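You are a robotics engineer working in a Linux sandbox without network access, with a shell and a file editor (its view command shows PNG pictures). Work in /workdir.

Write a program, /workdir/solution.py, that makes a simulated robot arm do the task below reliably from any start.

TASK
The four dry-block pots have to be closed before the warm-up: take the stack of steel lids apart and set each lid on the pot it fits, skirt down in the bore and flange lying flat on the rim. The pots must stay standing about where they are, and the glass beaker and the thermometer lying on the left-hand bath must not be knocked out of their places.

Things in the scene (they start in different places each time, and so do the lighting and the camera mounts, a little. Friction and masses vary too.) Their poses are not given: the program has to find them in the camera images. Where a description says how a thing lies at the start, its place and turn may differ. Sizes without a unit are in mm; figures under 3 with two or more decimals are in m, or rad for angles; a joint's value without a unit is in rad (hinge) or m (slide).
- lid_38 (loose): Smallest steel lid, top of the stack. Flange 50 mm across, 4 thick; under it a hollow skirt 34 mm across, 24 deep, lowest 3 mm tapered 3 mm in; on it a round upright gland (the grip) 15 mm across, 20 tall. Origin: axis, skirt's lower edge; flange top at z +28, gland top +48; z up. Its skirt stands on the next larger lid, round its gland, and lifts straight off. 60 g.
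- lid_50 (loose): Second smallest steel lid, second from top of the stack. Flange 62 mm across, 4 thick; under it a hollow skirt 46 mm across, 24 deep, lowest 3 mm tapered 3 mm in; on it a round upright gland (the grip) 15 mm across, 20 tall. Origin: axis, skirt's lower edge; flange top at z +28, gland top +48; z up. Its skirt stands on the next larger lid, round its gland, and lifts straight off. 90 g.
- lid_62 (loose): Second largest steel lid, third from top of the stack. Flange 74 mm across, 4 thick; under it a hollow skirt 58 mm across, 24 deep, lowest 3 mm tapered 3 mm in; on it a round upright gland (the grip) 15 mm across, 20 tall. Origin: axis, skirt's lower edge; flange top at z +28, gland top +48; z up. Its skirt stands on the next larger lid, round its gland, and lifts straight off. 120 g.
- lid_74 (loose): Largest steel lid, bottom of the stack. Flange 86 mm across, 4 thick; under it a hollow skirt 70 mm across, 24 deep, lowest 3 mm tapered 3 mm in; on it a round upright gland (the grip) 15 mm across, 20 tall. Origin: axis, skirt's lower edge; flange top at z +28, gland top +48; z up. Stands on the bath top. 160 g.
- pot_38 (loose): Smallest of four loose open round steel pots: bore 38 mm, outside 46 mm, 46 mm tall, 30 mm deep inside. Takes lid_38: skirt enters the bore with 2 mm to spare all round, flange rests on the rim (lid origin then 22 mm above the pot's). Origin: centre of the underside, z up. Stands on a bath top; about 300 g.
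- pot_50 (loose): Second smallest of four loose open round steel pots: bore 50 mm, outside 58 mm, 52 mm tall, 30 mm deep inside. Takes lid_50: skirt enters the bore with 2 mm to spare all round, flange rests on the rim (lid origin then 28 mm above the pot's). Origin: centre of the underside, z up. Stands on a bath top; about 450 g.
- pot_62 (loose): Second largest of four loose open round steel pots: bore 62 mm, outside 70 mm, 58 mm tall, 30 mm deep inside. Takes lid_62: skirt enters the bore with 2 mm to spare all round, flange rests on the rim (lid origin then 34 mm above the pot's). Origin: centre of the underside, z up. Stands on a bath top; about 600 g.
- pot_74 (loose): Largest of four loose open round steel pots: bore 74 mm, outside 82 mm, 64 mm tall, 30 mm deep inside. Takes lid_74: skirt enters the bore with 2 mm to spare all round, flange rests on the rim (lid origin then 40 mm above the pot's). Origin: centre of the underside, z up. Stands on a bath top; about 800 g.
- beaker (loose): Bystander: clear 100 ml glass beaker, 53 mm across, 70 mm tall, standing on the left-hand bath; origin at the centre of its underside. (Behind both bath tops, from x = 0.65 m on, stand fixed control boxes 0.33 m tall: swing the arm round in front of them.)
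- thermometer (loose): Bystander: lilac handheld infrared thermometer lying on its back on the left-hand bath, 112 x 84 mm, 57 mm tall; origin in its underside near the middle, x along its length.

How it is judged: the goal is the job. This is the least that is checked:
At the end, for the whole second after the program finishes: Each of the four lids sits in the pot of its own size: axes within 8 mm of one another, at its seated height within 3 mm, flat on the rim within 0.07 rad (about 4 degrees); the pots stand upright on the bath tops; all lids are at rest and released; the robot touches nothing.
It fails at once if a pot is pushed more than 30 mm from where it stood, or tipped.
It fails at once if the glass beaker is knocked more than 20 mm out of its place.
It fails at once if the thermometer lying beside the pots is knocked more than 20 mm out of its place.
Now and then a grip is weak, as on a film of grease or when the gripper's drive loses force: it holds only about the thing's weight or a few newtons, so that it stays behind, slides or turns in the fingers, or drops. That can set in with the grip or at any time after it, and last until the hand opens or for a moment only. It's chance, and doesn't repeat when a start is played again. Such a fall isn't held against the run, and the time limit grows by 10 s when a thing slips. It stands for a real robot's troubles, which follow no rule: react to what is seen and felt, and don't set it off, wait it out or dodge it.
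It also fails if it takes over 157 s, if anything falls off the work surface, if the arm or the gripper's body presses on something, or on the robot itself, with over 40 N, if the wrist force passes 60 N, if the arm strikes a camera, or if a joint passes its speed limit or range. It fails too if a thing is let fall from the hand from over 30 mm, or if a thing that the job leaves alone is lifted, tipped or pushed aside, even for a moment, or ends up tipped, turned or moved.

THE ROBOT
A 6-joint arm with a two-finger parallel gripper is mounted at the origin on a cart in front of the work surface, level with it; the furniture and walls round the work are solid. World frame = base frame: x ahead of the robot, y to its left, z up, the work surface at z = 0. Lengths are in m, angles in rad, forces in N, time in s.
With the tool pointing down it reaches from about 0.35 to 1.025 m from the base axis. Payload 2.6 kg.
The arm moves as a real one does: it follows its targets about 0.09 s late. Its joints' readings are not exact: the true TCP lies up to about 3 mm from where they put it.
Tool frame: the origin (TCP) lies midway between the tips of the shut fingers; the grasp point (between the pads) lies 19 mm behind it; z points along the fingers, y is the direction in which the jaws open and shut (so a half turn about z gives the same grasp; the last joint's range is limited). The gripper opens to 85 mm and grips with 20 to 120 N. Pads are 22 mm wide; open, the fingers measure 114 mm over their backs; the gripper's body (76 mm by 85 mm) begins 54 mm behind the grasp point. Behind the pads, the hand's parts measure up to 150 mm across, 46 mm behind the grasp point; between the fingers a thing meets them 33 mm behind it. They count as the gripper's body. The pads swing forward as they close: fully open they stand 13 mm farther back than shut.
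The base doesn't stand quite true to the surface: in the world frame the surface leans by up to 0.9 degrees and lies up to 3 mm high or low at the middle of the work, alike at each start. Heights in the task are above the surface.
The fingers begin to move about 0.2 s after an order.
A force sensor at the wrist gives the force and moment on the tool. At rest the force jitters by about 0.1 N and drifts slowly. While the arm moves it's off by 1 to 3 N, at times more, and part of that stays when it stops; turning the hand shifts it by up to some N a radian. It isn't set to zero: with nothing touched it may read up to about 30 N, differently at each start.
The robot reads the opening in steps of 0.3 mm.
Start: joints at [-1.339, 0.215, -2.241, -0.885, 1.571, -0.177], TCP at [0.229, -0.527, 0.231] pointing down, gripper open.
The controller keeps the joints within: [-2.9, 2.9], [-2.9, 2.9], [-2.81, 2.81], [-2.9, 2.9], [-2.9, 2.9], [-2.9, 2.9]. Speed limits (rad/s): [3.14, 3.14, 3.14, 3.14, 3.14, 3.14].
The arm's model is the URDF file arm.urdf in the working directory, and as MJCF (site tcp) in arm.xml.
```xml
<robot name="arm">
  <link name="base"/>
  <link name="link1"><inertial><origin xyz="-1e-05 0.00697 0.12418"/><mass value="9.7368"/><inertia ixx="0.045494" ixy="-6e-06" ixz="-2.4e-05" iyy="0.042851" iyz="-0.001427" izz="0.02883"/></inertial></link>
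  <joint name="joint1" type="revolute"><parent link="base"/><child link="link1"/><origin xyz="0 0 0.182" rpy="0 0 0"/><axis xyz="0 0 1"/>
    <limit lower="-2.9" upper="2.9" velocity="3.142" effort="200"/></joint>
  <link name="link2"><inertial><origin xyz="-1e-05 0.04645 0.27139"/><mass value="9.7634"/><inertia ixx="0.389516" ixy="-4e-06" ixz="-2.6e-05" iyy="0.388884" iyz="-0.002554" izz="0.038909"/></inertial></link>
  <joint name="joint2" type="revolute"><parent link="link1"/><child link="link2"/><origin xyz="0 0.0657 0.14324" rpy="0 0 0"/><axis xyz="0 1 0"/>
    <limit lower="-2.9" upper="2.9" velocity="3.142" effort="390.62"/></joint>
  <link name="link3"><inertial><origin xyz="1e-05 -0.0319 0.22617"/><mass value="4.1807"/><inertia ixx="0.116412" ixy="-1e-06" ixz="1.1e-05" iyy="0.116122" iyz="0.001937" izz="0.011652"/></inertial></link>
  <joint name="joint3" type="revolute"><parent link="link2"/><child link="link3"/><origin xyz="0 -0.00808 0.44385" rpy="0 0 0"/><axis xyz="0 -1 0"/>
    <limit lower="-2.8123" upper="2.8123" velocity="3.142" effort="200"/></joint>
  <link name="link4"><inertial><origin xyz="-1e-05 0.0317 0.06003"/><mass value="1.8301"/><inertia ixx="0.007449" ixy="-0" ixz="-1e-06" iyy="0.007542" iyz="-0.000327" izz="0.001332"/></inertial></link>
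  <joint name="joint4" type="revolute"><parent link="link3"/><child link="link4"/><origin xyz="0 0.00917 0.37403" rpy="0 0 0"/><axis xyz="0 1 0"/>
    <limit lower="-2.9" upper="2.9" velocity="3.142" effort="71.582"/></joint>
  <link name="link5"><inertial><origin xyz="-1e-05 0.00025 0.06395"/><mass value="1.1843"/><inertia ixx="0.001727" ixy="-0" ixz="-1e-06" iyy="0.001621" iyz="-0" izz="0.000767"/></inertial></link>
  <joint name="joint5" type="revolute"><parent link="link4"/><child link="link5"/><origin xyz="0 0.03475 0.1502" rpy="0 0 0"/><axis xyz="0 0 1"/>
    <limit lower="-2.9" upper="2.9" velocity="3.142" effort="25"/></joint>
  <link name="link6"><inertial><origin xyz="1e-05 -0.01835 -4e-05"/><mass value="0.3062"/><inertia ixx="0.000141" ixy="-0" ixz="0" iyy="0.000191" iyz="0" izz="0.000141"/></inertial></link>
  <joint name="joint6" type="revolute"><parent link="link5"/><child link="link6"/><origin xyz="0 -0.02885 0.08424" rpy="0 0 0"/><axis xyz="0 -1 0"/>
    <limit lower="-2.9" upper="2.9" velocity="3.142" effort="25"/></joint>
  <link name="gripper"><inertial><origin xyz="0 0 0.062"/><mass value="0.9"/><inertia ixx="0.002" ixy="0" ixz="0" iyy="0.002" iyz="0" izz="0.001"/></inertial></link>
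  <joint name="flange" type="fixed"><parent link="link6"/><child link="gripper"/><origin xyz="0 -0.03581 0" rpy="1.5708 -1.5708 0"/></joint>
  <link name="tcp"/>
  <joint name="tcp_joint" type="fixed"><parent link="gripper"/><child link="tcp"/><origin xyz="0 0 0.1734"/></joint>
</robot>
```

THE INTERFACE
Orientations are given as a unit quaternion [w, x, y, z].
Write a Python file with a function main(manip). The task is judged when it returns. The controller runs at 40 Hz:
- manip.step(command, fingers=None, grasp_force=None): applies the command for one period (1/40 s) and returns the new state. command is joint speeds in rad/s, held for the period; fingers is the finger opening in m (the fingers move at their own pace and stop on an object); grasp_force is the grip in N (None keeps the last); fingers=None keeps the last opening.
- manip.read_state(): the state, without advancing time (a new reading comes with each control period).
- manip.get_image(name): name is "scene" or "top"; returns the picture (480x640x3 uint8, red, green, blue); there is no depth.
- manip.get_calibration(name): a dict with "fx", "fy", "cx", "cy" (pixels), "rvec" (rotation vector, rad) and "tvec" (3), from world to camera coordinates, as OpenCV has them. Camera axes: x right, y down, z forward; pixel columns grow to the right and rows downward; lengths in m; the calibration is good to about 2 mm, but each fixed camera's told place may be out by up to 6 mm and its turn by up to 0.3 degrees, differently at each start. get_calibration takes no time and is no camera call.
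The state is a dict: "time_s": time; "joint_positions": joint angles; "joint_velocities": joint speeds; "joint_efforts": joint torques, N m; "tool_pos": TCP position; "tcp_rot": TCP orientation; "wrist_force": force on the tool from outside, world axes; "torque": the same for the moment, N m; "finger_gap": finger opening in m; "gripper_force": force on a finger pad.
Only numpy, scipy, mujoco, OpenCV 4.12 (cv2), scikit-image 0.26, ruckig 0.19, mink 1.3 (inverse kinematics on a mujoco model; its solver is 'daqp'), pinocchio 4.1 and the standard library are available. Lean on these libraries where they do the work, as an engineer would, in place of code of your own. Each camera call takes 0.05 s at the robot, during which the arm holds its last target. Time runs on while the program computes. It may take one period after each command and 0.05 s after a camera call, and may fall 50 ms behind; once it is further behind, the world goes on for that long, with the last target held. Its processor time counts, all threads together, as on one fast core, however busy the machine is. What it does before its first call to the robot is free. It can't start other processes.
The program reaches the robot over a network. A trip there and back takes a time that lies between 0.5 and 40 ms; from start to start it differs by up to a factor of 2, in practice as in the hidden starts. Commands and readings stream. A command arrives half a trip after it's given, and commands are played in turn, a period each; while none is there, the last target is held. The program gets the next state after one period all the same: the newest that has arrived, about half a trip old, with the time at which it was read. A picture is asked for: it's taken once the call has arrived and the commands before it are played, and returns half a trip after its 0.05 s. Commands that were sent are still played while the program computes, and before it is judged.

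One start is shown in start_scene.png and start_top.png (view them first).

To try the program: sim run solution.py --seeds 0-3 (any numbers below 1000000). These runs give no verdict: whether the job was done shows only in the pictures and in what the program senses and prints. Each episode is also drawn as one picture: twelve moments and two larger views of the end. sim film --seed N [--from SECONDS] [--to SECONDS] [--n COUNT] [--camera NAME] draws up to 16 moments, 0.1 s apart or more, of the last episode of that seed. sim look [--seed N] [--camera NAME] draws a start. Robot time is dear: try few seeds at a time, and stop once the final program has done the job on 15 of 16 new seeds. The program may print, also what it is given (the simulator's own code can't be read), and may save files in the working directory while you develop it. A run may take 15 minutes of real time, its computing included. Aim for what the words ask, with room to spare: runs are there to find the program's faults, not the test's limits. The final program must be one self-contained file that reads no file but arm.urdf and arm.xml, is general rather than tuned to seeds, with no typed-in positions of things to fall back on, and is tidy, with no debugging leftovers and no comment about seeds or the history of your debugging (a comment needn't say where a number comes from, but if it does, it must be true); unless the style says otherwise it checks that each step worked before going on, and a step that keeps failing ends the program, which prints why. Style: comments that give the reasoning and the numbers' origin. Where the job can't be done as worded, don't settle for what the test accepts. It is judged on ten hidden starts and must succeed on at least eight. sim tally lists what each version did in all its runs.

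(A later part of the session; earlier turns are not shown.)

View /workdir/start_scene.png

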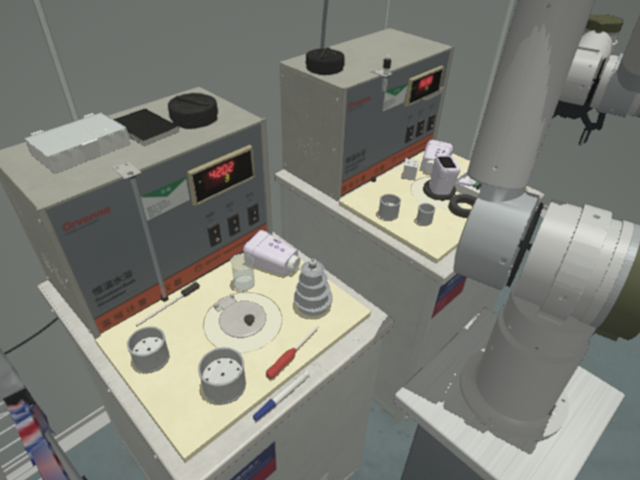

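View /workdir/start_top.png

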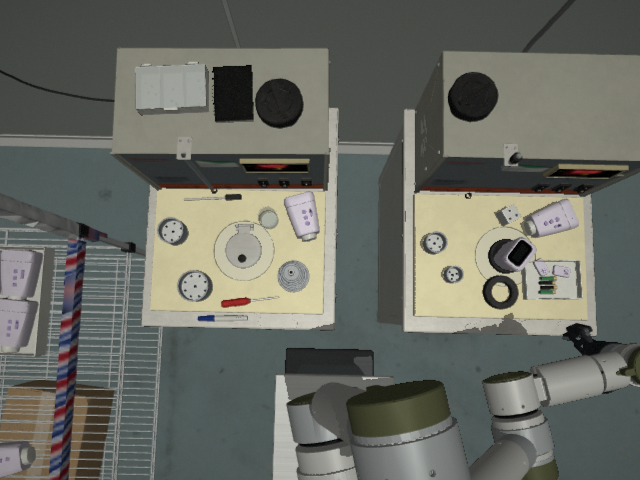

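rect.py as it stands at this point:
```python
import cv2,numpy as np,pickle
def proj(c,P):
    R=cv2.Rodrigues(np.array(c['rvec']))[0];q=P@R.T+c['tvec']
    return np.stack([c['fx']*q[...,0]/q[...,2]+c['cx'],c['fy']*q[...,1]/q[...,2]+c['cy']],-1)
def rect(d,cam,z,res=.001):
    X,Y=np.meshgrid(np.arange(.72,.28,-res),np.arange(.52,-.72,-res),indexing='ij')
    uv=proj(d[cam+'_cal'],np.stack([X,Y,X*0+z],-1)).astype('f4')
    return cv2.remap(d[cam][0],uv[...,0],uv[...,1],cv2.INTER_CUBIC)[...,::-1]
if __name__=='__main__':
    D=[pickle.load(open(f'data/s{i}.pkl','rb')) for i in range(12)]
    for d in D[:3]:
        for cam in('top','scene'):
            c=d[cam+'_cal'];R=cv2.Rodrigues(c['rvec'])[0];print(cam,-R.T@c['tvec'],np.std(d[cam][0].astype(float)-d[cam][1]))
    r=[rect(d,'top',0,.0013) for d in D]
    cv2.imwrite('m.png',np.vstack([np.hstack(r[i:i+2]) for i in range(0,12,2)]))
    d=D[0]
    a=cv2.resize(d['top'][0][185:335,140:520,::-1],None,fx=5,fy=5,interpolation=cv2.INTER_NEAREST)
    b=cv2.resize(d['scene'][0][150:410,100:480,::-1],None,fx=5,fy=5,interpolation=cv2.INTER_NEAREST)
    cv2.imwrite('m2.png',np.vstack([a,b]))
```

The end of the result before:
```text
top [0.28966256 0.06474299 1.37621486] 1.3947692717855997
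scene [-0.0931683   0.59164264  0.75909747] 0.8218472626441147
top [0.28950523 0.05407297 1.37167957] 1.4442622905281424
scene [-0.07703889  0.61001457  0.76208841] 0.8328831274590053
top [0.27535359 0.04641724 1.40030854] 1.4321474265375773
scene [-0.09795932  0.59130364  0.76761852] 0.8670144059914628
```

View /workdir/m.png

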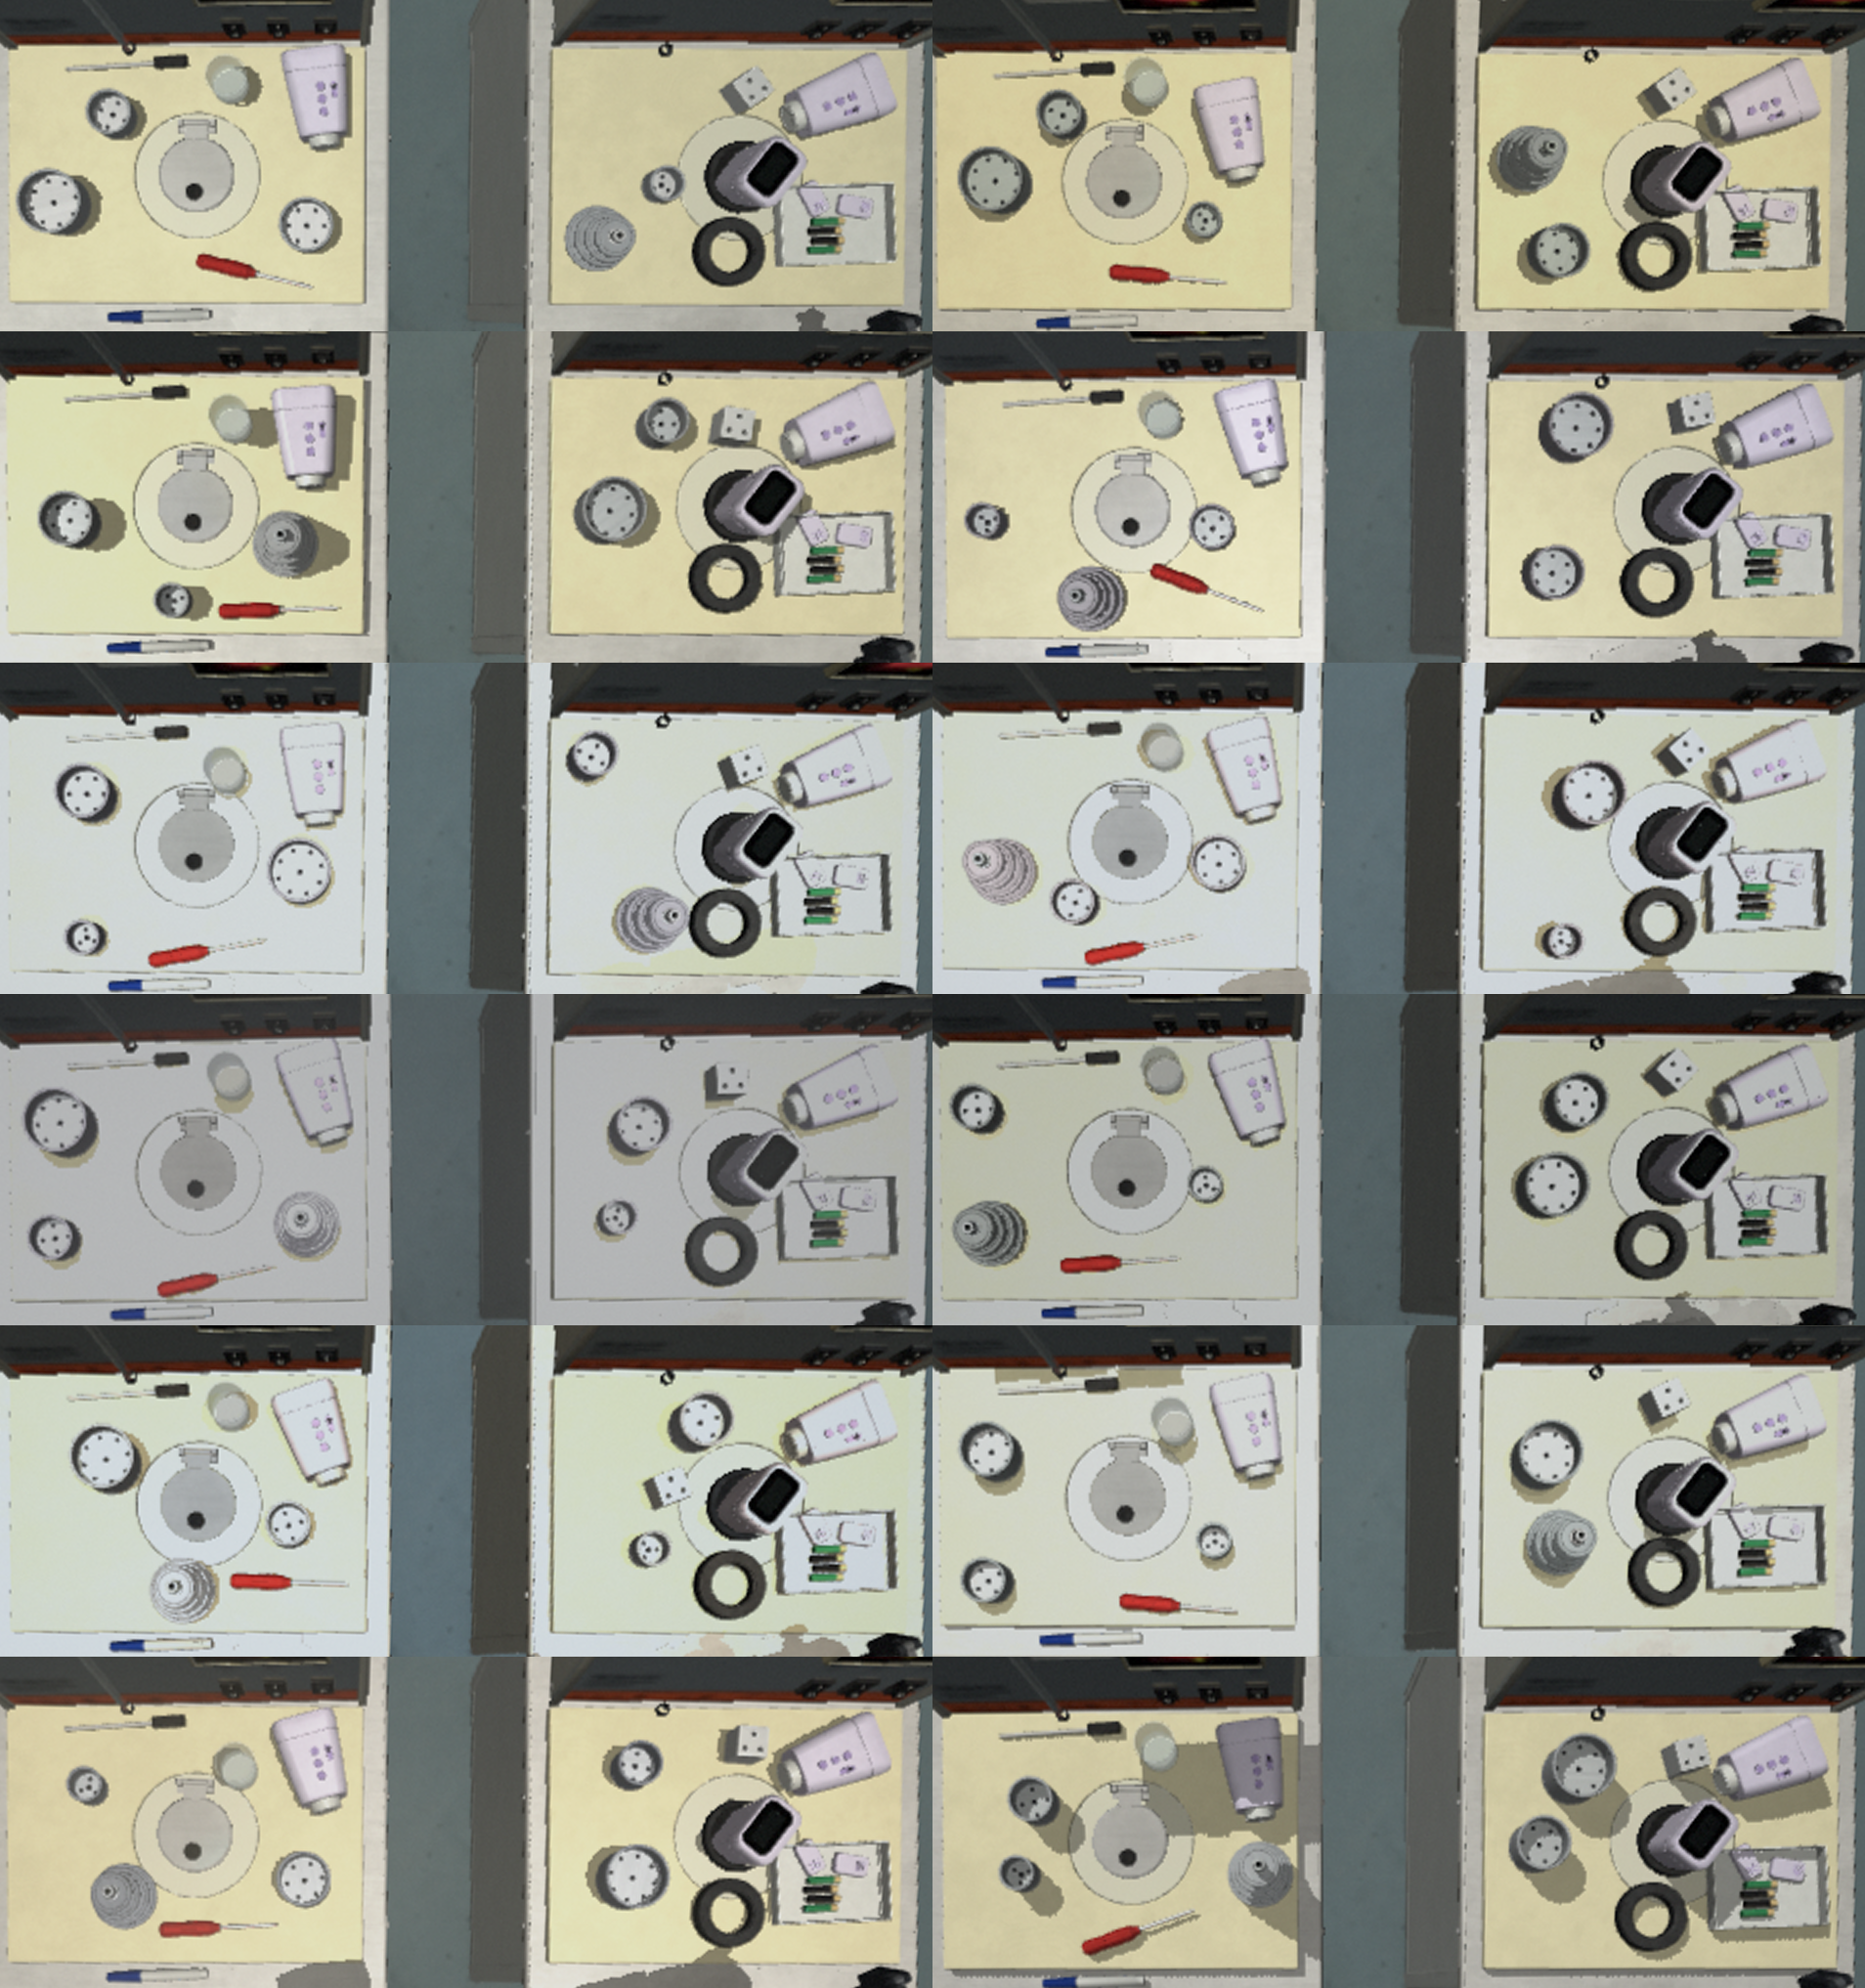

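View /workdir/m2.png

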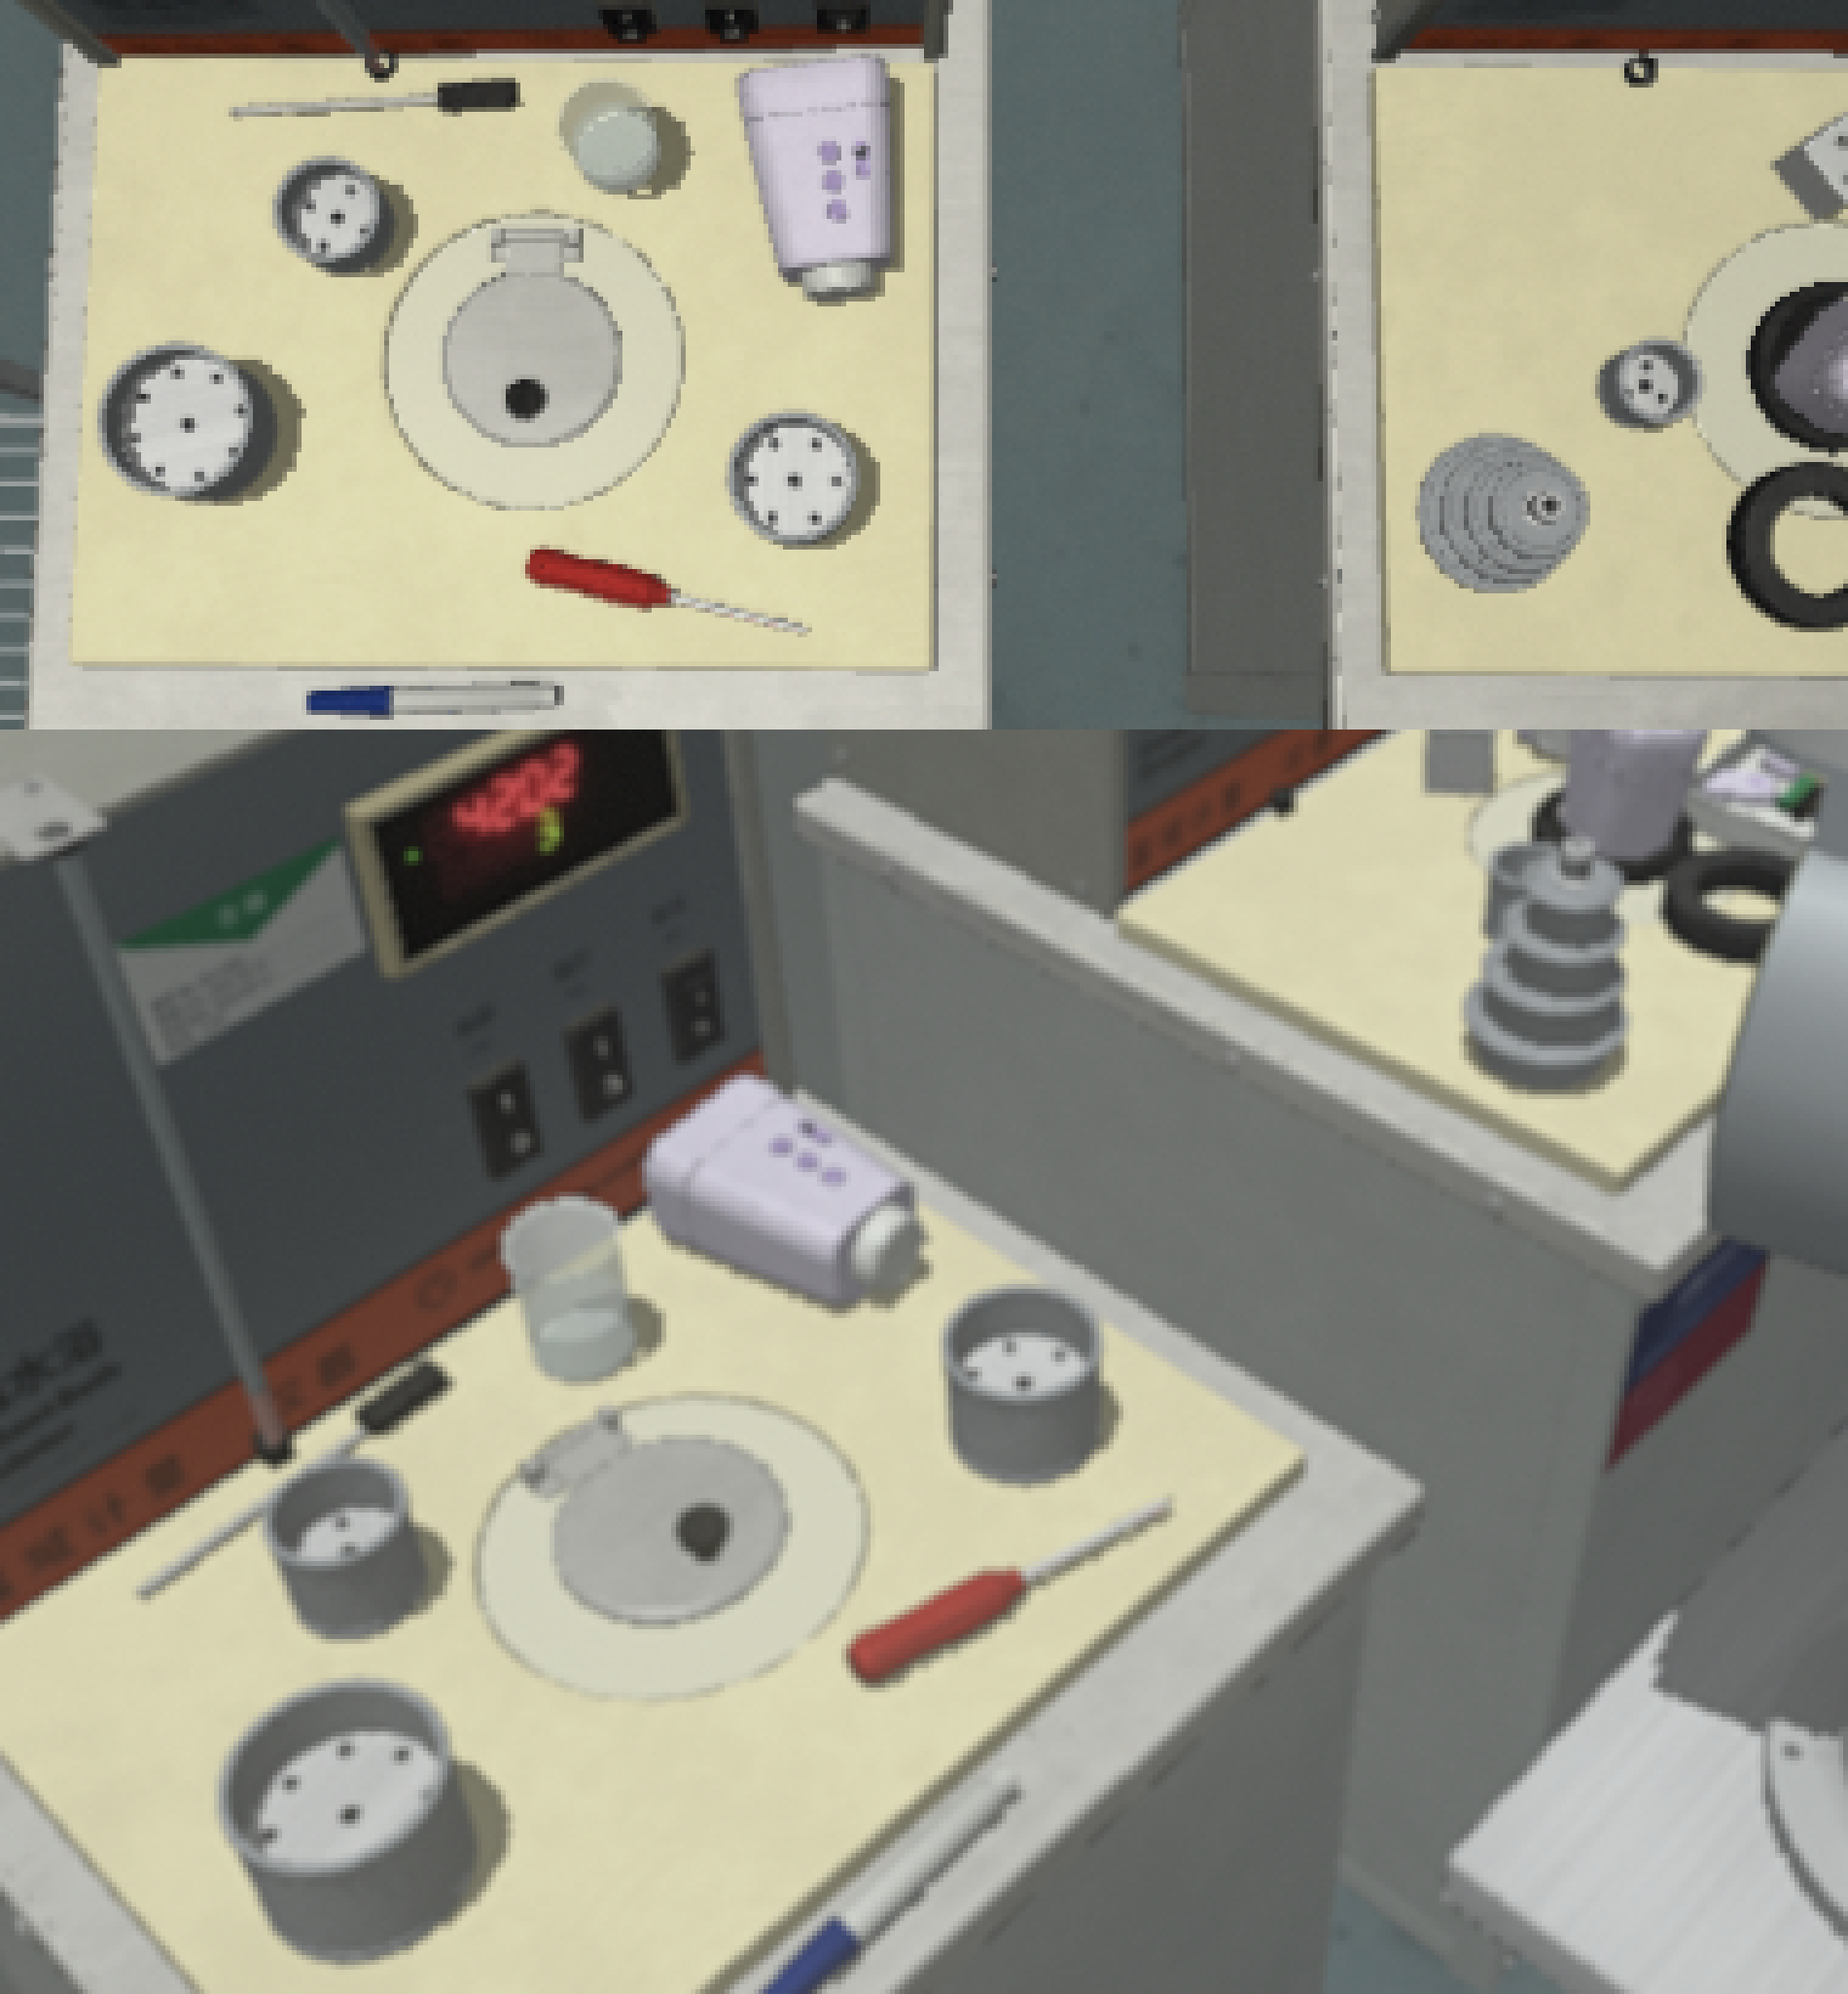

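```bash
cd /workdir; cat > vis.py <<'E'
import cv2, numpy as np
from scipy.optimize import least_squares
from scipy.spatial.transform import Rotation

UP = np.array([0.0, 0.0, 1.0])
SIZES = (38, 50, 62, 74)
POT_HEIGHT = {38: 0.046, 50: 0.052, 62: 0.058, 74: 0.064}
FLANGE_TOP, GLAND_TOP, SKIRT, GLAND_R = 0.028, 0.048, 0.024, 0.0075
BOX_X = 0.65

def unit(v):
    return v / np.linalg.norm(v, axis=-1, keepdims=True)

def frame_along(axis):
    x = unit(np.cross([0.0, 1.0, 0.0] if abs(axis[1]) < 0.9 else [1.0, 0.0, 0.0], axis))
    return np.column_stack([x, np.cross(axis, x), axis])

class Shape:
    def __init__(self, solids, bore=None, hidden_by=()):
        self.solids, self.bore, self.hidden_by = list(solids), bore, list(hidden_by)
        self.mark = np.mean([s[2] for s in solids])

    def edges(self, eye, spacing=0.004):
        points, tangents = [], []
        def circle(r, z):
            a = np.linspace(0, 2 * np.pi, max(10, int(2 * np.pi * r / spacing)), endpoint=False)
            return (np.column_stack([r * np.cos(a), r * np.sin(a), np.full_like(a, z)]),
                    np.column_stack([-np.sin(a), np.cos(a), np.zeros_like(a)]))
        side = unit(np.cross(UP, eye))
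        steep = np.linalg.norm(eye[:2]) / np.linalg.norm(eye)
        for r, z0, z1 in self.solids:
            for z in (z0, z1):
                p, t = circle(r, z)
                points.append(p); tangents.append(t)
            n = int((z1 - z0) * steep / spacing)
            z = z0 + (np.arange(n) + 0.5) * (z1 - z0) / max(n, 1)
            for s in (-1, 1):
                points.append(s * r * side + np.outer(z, UP)); tangents.append(np.tile(UP, (n, 1)))
        p, t = np.vstack(points), np.vstack(tangents)
        ray = eye - p
        ray[:, 2] = np.where(np.abs(ray[:, 2]) < 1e-6, 1e-6, ray[:, 2])
        nearest = -np.sum(p[:, :2] * ray[:, :2], 1) / np.sum(ray[:, :2] ** 2, 1)
        seen = np.ones(len(p), bool)
        for r, z0, z1 in self.solids + self.hidden_by:
            a, b = (z0 + 1e-5 - p[:, 2]) / ray[:, 2], (z1 - 1e-5 - p[:, 2]) / ray[:, 2]
            lo, hi = np.maximum(np.minimum(a, b), 0), np.maximum(a, b)
            gap = np.linalg.norm(p[:, :2] + np.clip(nearest, lo, hi)[:, None] * ray[:, :2], axis=1)
            seen &= ~((hi > lo) & (gap < r - 5e-5))
        p, t = p[seen], t[seen]
        if self.bore:
            r, z0, z1 = self.bore
            rim, floor = circle(r, z1), circle(r, z0)
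            ray = eye - floor[0]
            seen = np.linalg.norm((floor[0] + ray * (z1 - z0) / ray[:, 2:])[:, :2], axis=1) < r
            p, t = np.vstack([p, rim[0], floor[0][seen]]), np.vstack([t, rim[1], floor[1][seen]])
        return p, t

def lid_solids(size, z=0.0):
    r = size / 2000
    return [(r - 0.002, z + 0.002, z + SKIRT), (r + 0.006, z + SKIRT, z + FLANGE_TOP), (GLAND_R, z + FLANGE_TOP, z + GLAND_TOP)]

def pot_shape(size):
    r, h = size / 2000, POT_HEIGHT[size]
    return Shape([(r + 0.004, 0.0, h)], bore=(r, h - 0.030, h))

def stack_shape(sizes):
    return Shape([s for i, size in enumerate(sorted(sizes, reverse=True)) for s in lid_solids(size, i * FLANGE_TOP)])

class Camera:
    def __init__(self, cal):
        self.f = np.array([cal["fx"], cal["fy"]]); self.c = np.array([cal["cx"], cal["cy"]])
        self.R0 = Rotation.from_rotvec(cal["rvec"]).as_matrix()
        self.eye0 = -self.R0.T @ np.asarray(cal["tvec"])
        self.correct(np.zeros(6))
    def correct(self, x):
        self.eye = self.eye0 + x[:3]
        self.R = self.R0 @ cv2.Rodrigues(np.array(x[3:]))[0]
    def project(self, p):
        q = (p - self.eye) @ self.R.T
        return self.f * q[..., :2] / q[..., 2:] + self.c
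    def on_level(self, pixel, z):
        ray = np.append((pixel - self.c) / self.f, 1.0) @ self.R
        return self.eye + ray * (z - self.eye[2]) / ray[2]

class Picture:
    def __init__(self, camera, rgb):
        self.camera, self.rgb = camera, rgb
        grey = 16 * np.sqrt(cv2.cvtColor(rgb.astype(np.float32), cv2.COLOR_RGB2GRAY))
        fine = cv2.GaussianBlur(cv2.resize(grey, None, fx=2, fy=2, interpolation=cv2.INTER_CUBIC), (0, 0), 0.7)
        self.slope = np.dstack([cv2.Sobel(fine, cv2.CV_32F, 1, 0, scale=0.25), cv2.Sobel(fine, cv2.CV_32F, 0, 1, scale=0.25)])
    def outline(self, shape, pos, axis=UP, spacing=0.004):
        R = frame_along(axis)
        p, t = shape.edges((self.camera.eye - pos) @ R, spacing)
        p, t = p @ R.T + pos, t @ R.T
        uv = self.camera.project(p)
        return uv, unit(self.camera.project(p + 1e-4 * t) - uv)
    def support(self, uv, along, shifts):
        at = (2 * (uv[None] + shifts[:, None]) + 0.5).astype(np.float32)
        g = cv2.remap(self.slope, at, None, cv2.INTER_LINEAR)
        tx, ty = along.T.astype(np.float32)
        across = np.abs(g[..., 0] * ty - g[..., 1] * tx)
        stray = np.abs(g[..., 0] * tx + g[..., 1] * ty)
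        return ((across - stray) / (across + stray + 10)).mean(1)
    def match(self, shape, pos, reach, axis=UP, fine=True):
        uv, along = self.outline(shape, pos, axis, 0.003 if fine else 0.007)
        best = np.zeros(2)
        for span, step in ((reach, 1.0), (0.9, 0.3), (0.2, 0.1))[:3 if fine else 1]:
            k = np.arange(-span, span + step / 2, step)
            shifts = best + np.stack(np.meshgrid(k, k), -1).reshape(-1, 2)
            score = self.support(uv, along, shifts)
            best = shifts[score.argmax()]
        return float(score.max()), self.camera.project(pos + shape.mark * axis) + best

def candidates(top, shape, count=6):
    found = []
    for x in np.arange(0.33, BOX_X, 0.07):
        for y in np.arange(-0.7, 0.7, 0.07):
            score, pixel = top.match(shape, np.array([x, y, 0.0]), 14, fine=False)
            found.append((score, top.camera.on_level(pixel, shape.mark) - shape.mark * UP))
    kept = []
    for _, pos in sorted(found, key=lambda f: -f[0])[:3 * count]:
        score, pixel = top.match(shape, pos, 3)
        pos = top.camera.on_level(pixel, shape.mark) - shape.mark * UP
        if all(np.linalg.norm(pos - k[1]) > 0.01 for k in kept):
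            kept.append((score, pos))
    return sorted(kept, key=lambda f: -f[0])[:count]
E
cat > t1.py <<'E'
from vis import *
import pickle,time
rows=[]
for i in range(12):
    d=pickle.load(open(f'data/s{i}.pkl','rb'))
    t0=time.time()
    P={c:Picture(Camera(d[c+'_cal']),d[c][0]) for c in('top','scene')}
    row=[]
    print('seed',i)
    for name,sh in [(s,pot_shape(s)) for s in SIZES]+[('stack',stack_shape(SIZES))]:
        cs=candidates(P['top'],sh)
        out=[]
        for sc,pos in cs:
            s2,px=P['scene'].match(sh,pos,10); out.append((sc,s2,pos,px))
        out.sort(key=lambda o:-o[0]-o[1])
        sc,s2,pos,px=out[0]
        print(' ',name,pos[:2].round(3),(px-P['scene'].camera.project(pos+sh.mark*UP)).round(1),' | '.join('%.2f %.2f'%o[:2] for o in out[:3]))
        for c in P:
            _,px=P[c].match(sh,pos,10 if c=='scene' else 1)
            uv,_=P[c].outline(sh,pos);uv=uv+px-P[c].camera.project(pos+sh.mark*UP)
            W=24 if c=='top' else 40;k=192/2/W
            o=px.round().astype(int)-W
            im=cv2.resize(d[c][0][o[1]:o[1]+2*W,o[0]:o[0]+2*W,::-1],(192,192),interpolation=cv2.INTER_CUBIC)
            for u in uv: cv2.circle(im,tuple(((u-o+.5)*k-.5).round().astype(int).tolist()),0,(0,0,255),-1)
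            row.append(im)
    rows.append(np.hstack(row));print(time.time()-t0)
cv2.imwrite('m.png',np.vstack(rows[2:]))
E
OMP_NUM_THREADS=1 python t1.py
```

View /workdir/m.png

```text
seed 0
  38 [ 0.471 -0.353] [3.7 2.9] 0.53 0.18 | 0.34 0.30 | 0.35 0.22
  50 [0.562 0.366] [3.9 1.4] 0.52 0.44 | 0.42 0.24 | 0.33 0.26
  62 [0.417 0.112] [3.7 2.6] 0.49 0.50 | 0.34 0.25 | 0.34 0.25
  74 [0.447 0.439] [4.6 1.8] 0.51 0.50 | 0.37 0.22 | 0.29 0.23
  stack [ 0.399 -0.267] [3.9 3.3] 0.33 0.34 | 0.32 0.13 | 0.31 0.11
6.604360103607178
seed 1
  38 [0.426 0.156] [-0.4 -0.1] 0.46 0.43 | 0.39 0.31 | 0.35 0.23
  50 [0.561 0.342] [ 1.2 -2.1] 0.51 0.40 | 0.48 0.34 | 0.36 0.32
  62 [ 0.384 -0.302] [-1.7  1.3] 0.54 0.45 | 0.37 0.29 | 0.35 0.25
  74 [0.475 0.426] [ 0.7 -2.8] 0.54 0.45 | 0.34 0.29 | 0.38 0.24
  stack [ 0.505 -0.267] [-2.5  9.2] 0.29 0.28 | 0.36 0.14 | 0.33 0.17
5.99201774597168
seed 2
  38 [0.361 0.285] [1.3 6. ] 0.52 0.43 | 0.35 0.27 | 0.32 0.26
  50 [ 0.591 -0.351] [0.1 4.9] 0.52 0.30 | 0.41 0.22 | 0.36 0.23
  62 [0.464 0.419] [1.  4.8] 0.54 0.48 | 0.36 0.24 | 0.35 0.24
  74 [ 0.476 -0.282] [0.2 5. ] 0.53 0.41 | 0.32 0.19 | 0.27 0.18
  stack [0.436 0.139] [1.5 5.5] 0.27 0.37 | 0.35 0.12 | 0.30 0.14
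5.273789882659912
seed 3
  38 [0.464 0.441] [-3.8  1.3] 0.52 0.51 | 0.34 0.35 | 0.32 0.26
  50 [0.456 0.146] [-2.6  1. ] 0.53 0.49 | 0.45 0.36 | 0.39 0.30
  62 [ 0.396 -0.296] [-2.5  1.4] 0.59 0.57 | 0.38 0.34 | 0.36 0.30
  74 [ 0.584 -0.325] [-2.3  0.4] 0.58 0.47 | 0.39 0.28 | 0.40 0.21
  stack [0.363 0.307] [-1.8  8.7] 0.42 0.38 | 0.35 0.16 | 0.33 0.14
5.311857461929321
seed 4
  38 [0.353 0.4  ] [-1.3 -0.2] 0.51 0.51 | 0.39 0.34 | 0.35 0.28
  50 [ 0.589 -0.258] [-1.9 -2.5] 0.54 0.43 | 0.43 0.26 | 0.42 0.27
  62 [0.54  0.397] [-1.2 -0.7] 0.57 0.53 | 0.36 0.25 | 0.28 0.32
  74 [0.438 0.119] [-1.2 -0.8] 0.49 0.52 | 0.36 0.23 | 0.31 0.21
  stack [ 0.376 -0.337] [-2.1 -0.4] 0.37 0.38 | 0.33 0.15 | 0.27 0.16
8.594384670257568
seed 5
  38 [ 0.348 -0.31 ] [-2.6 -0.6] 0.47 0.49 | 0.38 0.33 | 0.34 0.28
  50 [0.399 0.325] [-2.2  0.4] 0.51 0.47 | 0.45 0.30 | 0.30 0.30
  62 [0.448 0.137] [-2.4 -0.6] 0.45 0.52 | 0.42 0.44 | 0.36 0.33
  74 [ 0.536 -0.34 ] [-2.8 -0.6] 0.55 0.51 | 0.31 0.49 | 0.32 0.22
  stack [0.441 0.418] [-3.7  0.8] 0.30 0.41 | 0.31 0.17 | 0.30 0.17
6.161609888076782
seed 6
  38 [ 0.42  -0.293] [-2.3  0.3] 0.43 0.50 | 0.37 0.27 | 0.31 0.31
  50 [0.393 0.439] [-3.9 -0.1] 0.50 0.52 | 0.36 0.30 | 0.37 0.27
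  62 [ 0.538 -0.32 ] [-2.2  0.5] 0.50 0.47 | 0.37 0.27 | 0.30 0.30
  74 [0.542 0.429] [-3.5 -1. ] 0.51 0.52 | 0.27 0.38 | 0.33 0.23
  stack [0.412 0.112] [-2.8  0.5] 0.26 0.31 | 0.30 0.17 | 0.30 0.17
6.246866941452026
seed 7
  38 [0.464 0.156] [1.7 3.3] 0.48 0.54 | 0.40 0.26 | 0.36 0.26
  50 [0.56  0.452] [1.3 1.5] 0.55 0.52 | 0.43 0.34 | 0.36 0.32
  62 [ 0.569 -0.324] [1.5 2.9] 0.58 0.40 | 0.41 0.32 | 0.34 0.25
  74 [ 0.46  -0.292] [2.4 3.5] 0.57 0.50 | 0.35 0.23 | 0.36 0.18
  stack [0.399 0.436] [1.8 2.3] 0.40 0.38 | 0.35 0.16 | 0.29 0.13
5.145154237747192
seed 8
  38 [ 0.42  -0.335] [-1.8 -0.9] 0.52 0.46 | 0.34 0.24 | 0.31 0.25
  50 [0.45  0.135] [-2.4 -1.6] 0.45 0.46 | 0.42 0.31 | 0.43 0.22
  62 [ 0.583 -0.399] [-2.7 -2. ] 0.55 0.41 | 0.30 0.41 | 0.35 0.27
  74 [0.534 0.371] [-2.1 -2.4] 0.49 0.48 | 0.30 0.25 | 0.32 0.17
  stack [0.366 0.272] [-0.7  5.3] 0.27 0.33 | 0.34 0.14 | 0.30 0.15
4.749166488647461
seed 9
  38 [0.43  0.143] [3. 4.] 0.48 0.52 | 0.37 0.25 | 0.36 0.23
  50 [0.378 0.438] [3.3 4.8] 0.54 0.52 | 0.42 0.25 | 0.39 0.25
  62 [0.545 0.433] [3.  3.2] 0.55 0.51 | 0.40 0.38 | 0.35 0.31
  74 [ 0.54  -0.287] [2.3 2.9] 0.54 0.56 | 0.36 0.27 | 0.32 0.24
  stack [ 0.427 -0.306] [2.8 3.7] 0.31 0.34 | 0.33 0.14 | 0.25 0.19
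5.398275852203369
seed 10
  38 [0.543 0.398] [ 0.  -0.8] 0.54 0.46 | 0.39 0.35 | 0.37 0.35
  50 [ 0.569 -0.318] [0.3 0.4] 0.55 0.45 | 0.45 0.23 | 0.33 0.17
  62 [0.42  0.113] [-0.2  0.8] 0.44 0.49 | 0.36 0.27 | 0.34 0.23
  74 [ 0.422 -0.311] [0.2 1.4] 0.54 0.44 | 0.31 0.22 | 0.33 0.16
  stack [0.399 0.348] [-1.6  9.2] 0.27 0.30 | 0.34 0.13 | 0.28 0.12
5.905201435089111
seed 11
  38 [0.428 0.398] [-1.3 -0.6] 0.52 0.38 | 0.33 0.28 | 0.32 0.28
  50 [0.522 0.378] [-1.3 -0.6] 0.52 0.41 | 0.41 0.25 | 0.34 0.23
  62 [ 0.466 -0.279] [-0.8 -0.5] 0.51 0.31 | 0.34 0.23 | 0.34 0.21
  74 [ 0.563 -0.328] [-1.3  0.5] 0.51 0.32 | 0.30 0.19 | 0.30 0.18
  stack [ 0.47  -0.451] [-1.6  5.2] 0.29 0.16 | 0.23 0.16 | 0.29 0.08
4.56097149848938
```

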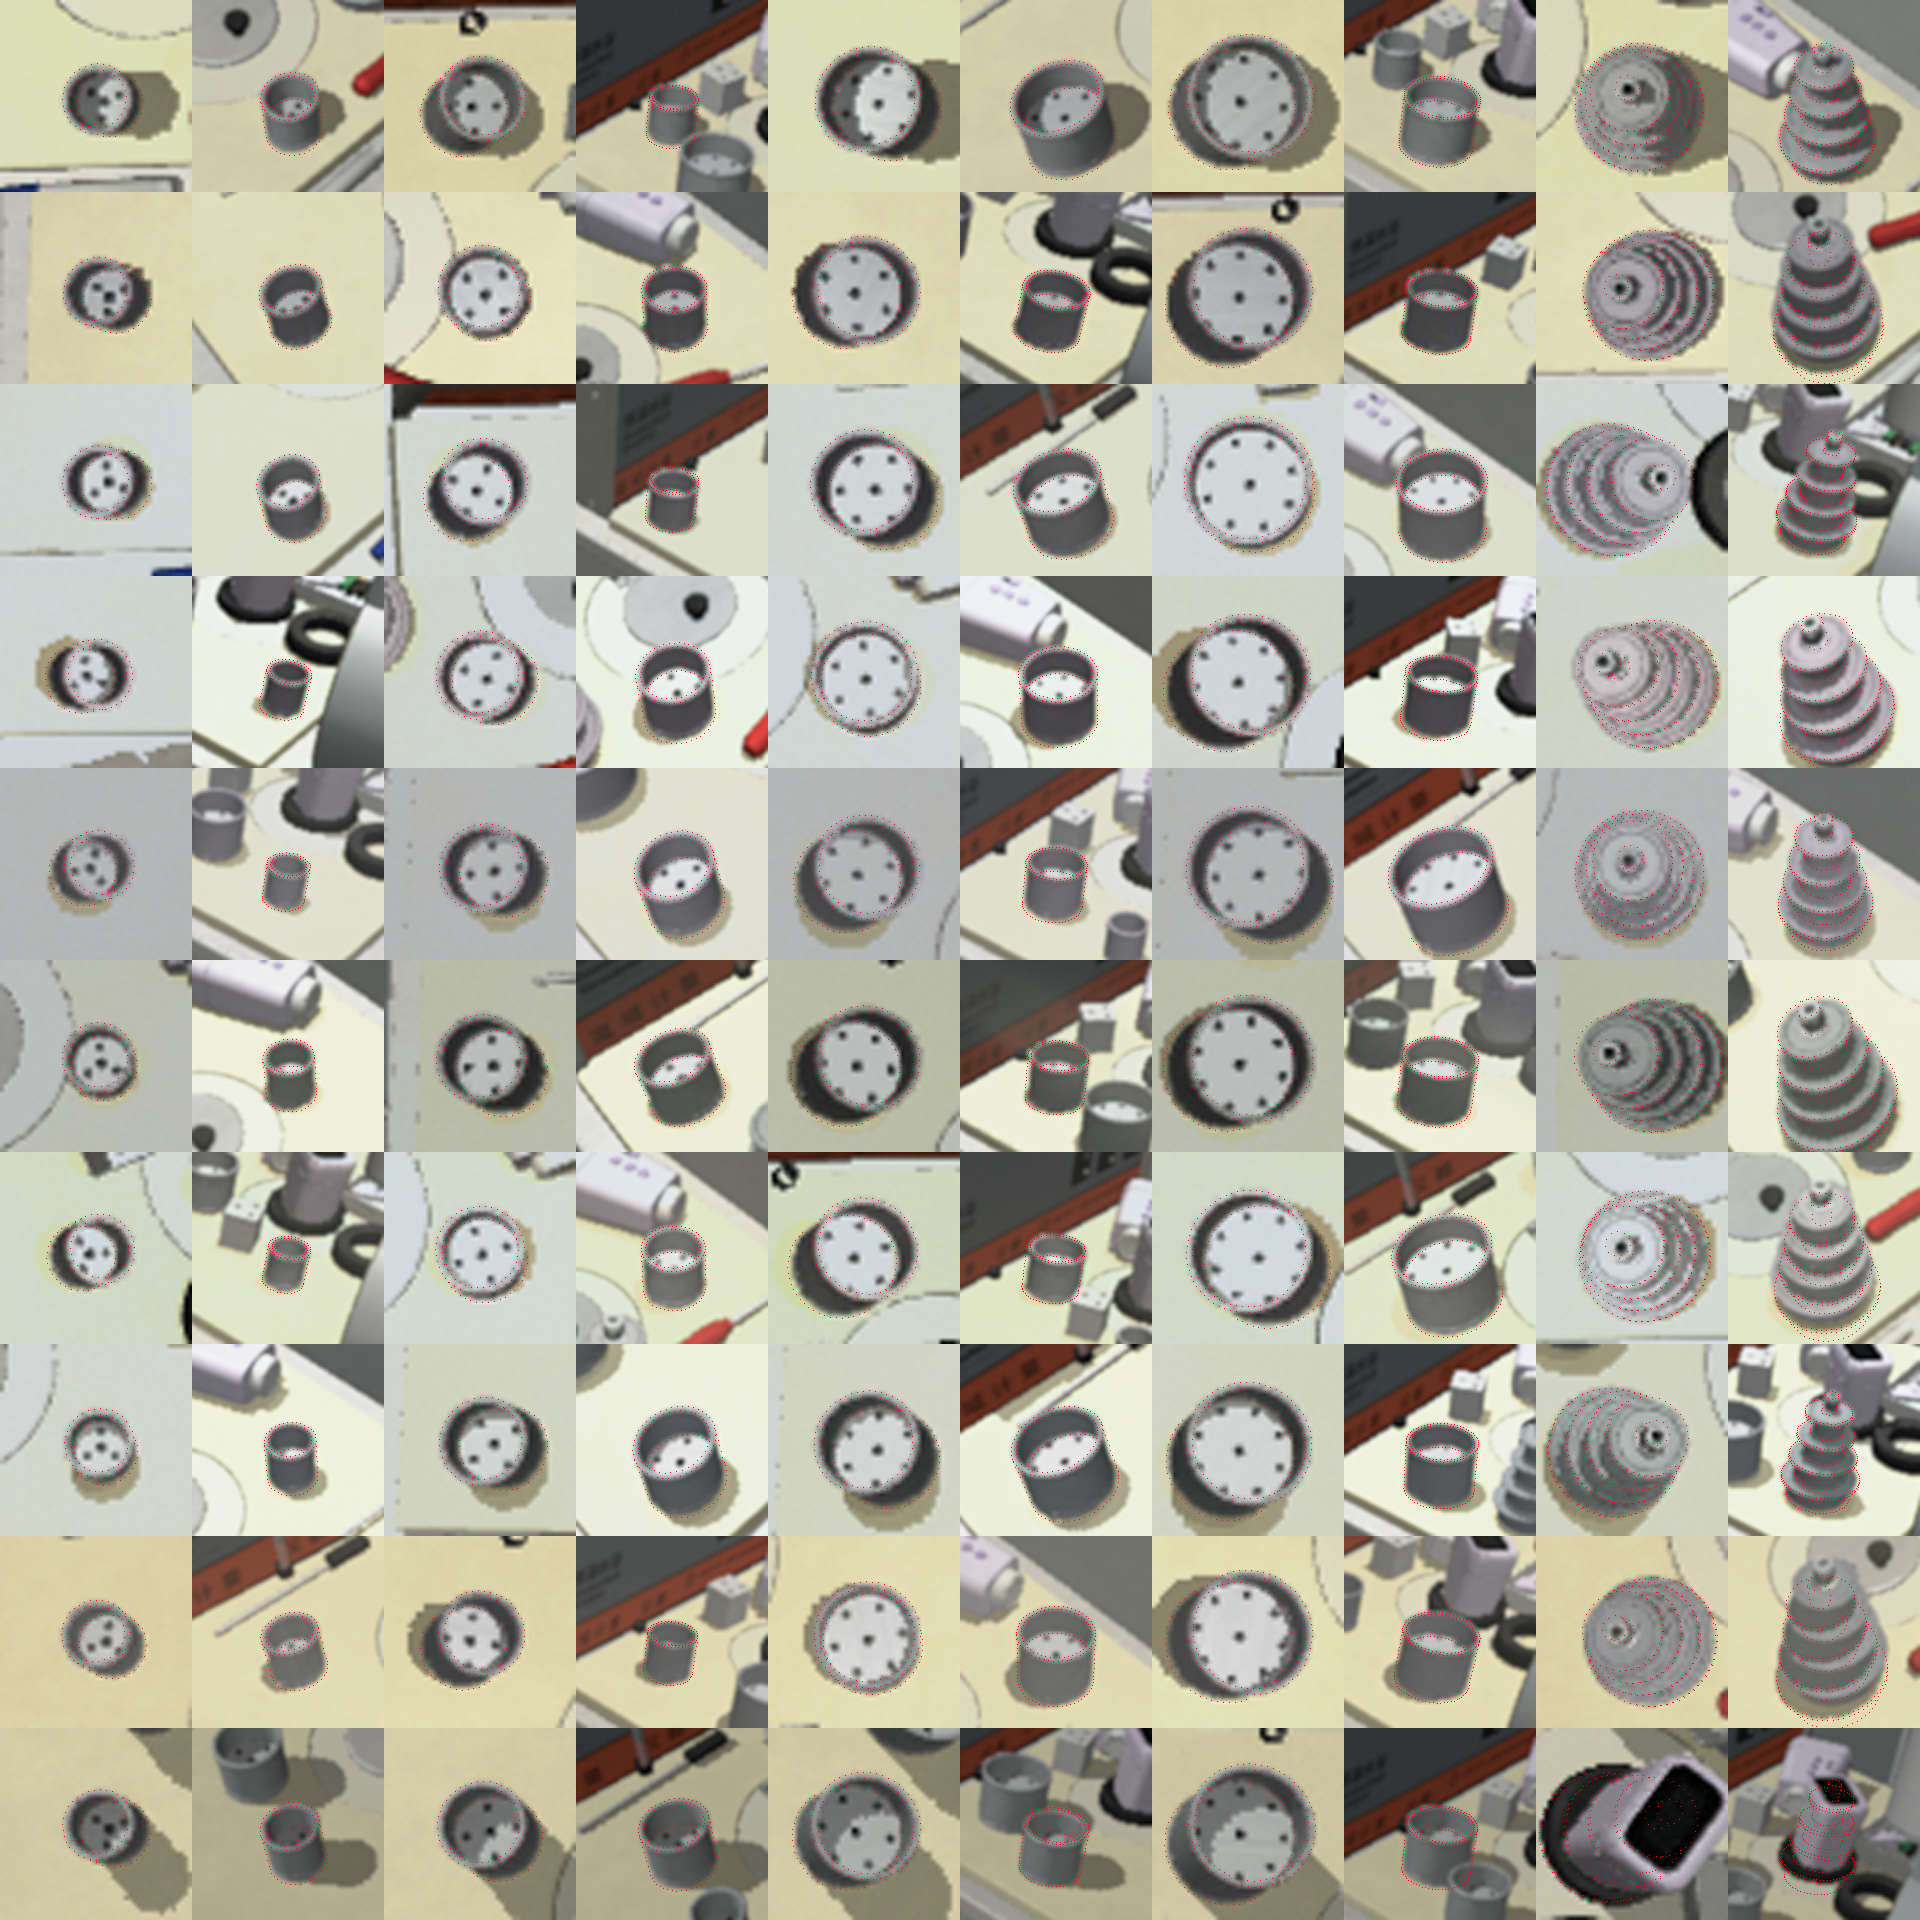

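```bash
cd /workdir; cat > t0.py <<'E'
from vis import *
import pickle
r=[]
for i,p in[(3,(.363,.307)),(7,(.399,.436)),(10,(.399,.348)),(6,(.412,.112)),(11,(.43,.08))]:
    d=pickle.load(open(f'data/s{i}.pkl','rb'));row=[]
    for c,W in(('top',20),('scene',30)):
        o=Camera(d[c+'_cal']).project(np.array([*p,.1])).round().astype(int)-W
        row.append(cv2.resize(d[c][0][o[1]:o[1]+2*W,o[0]:o[0]+2*W,::-1],(360,360),interpolation=cv2.INTER_CUBIC))
    r.append(np.vstack(row))
cv2.imwrite('m.png',np.hstack(r))
E
python t0.py
```

View /workdir/m.png

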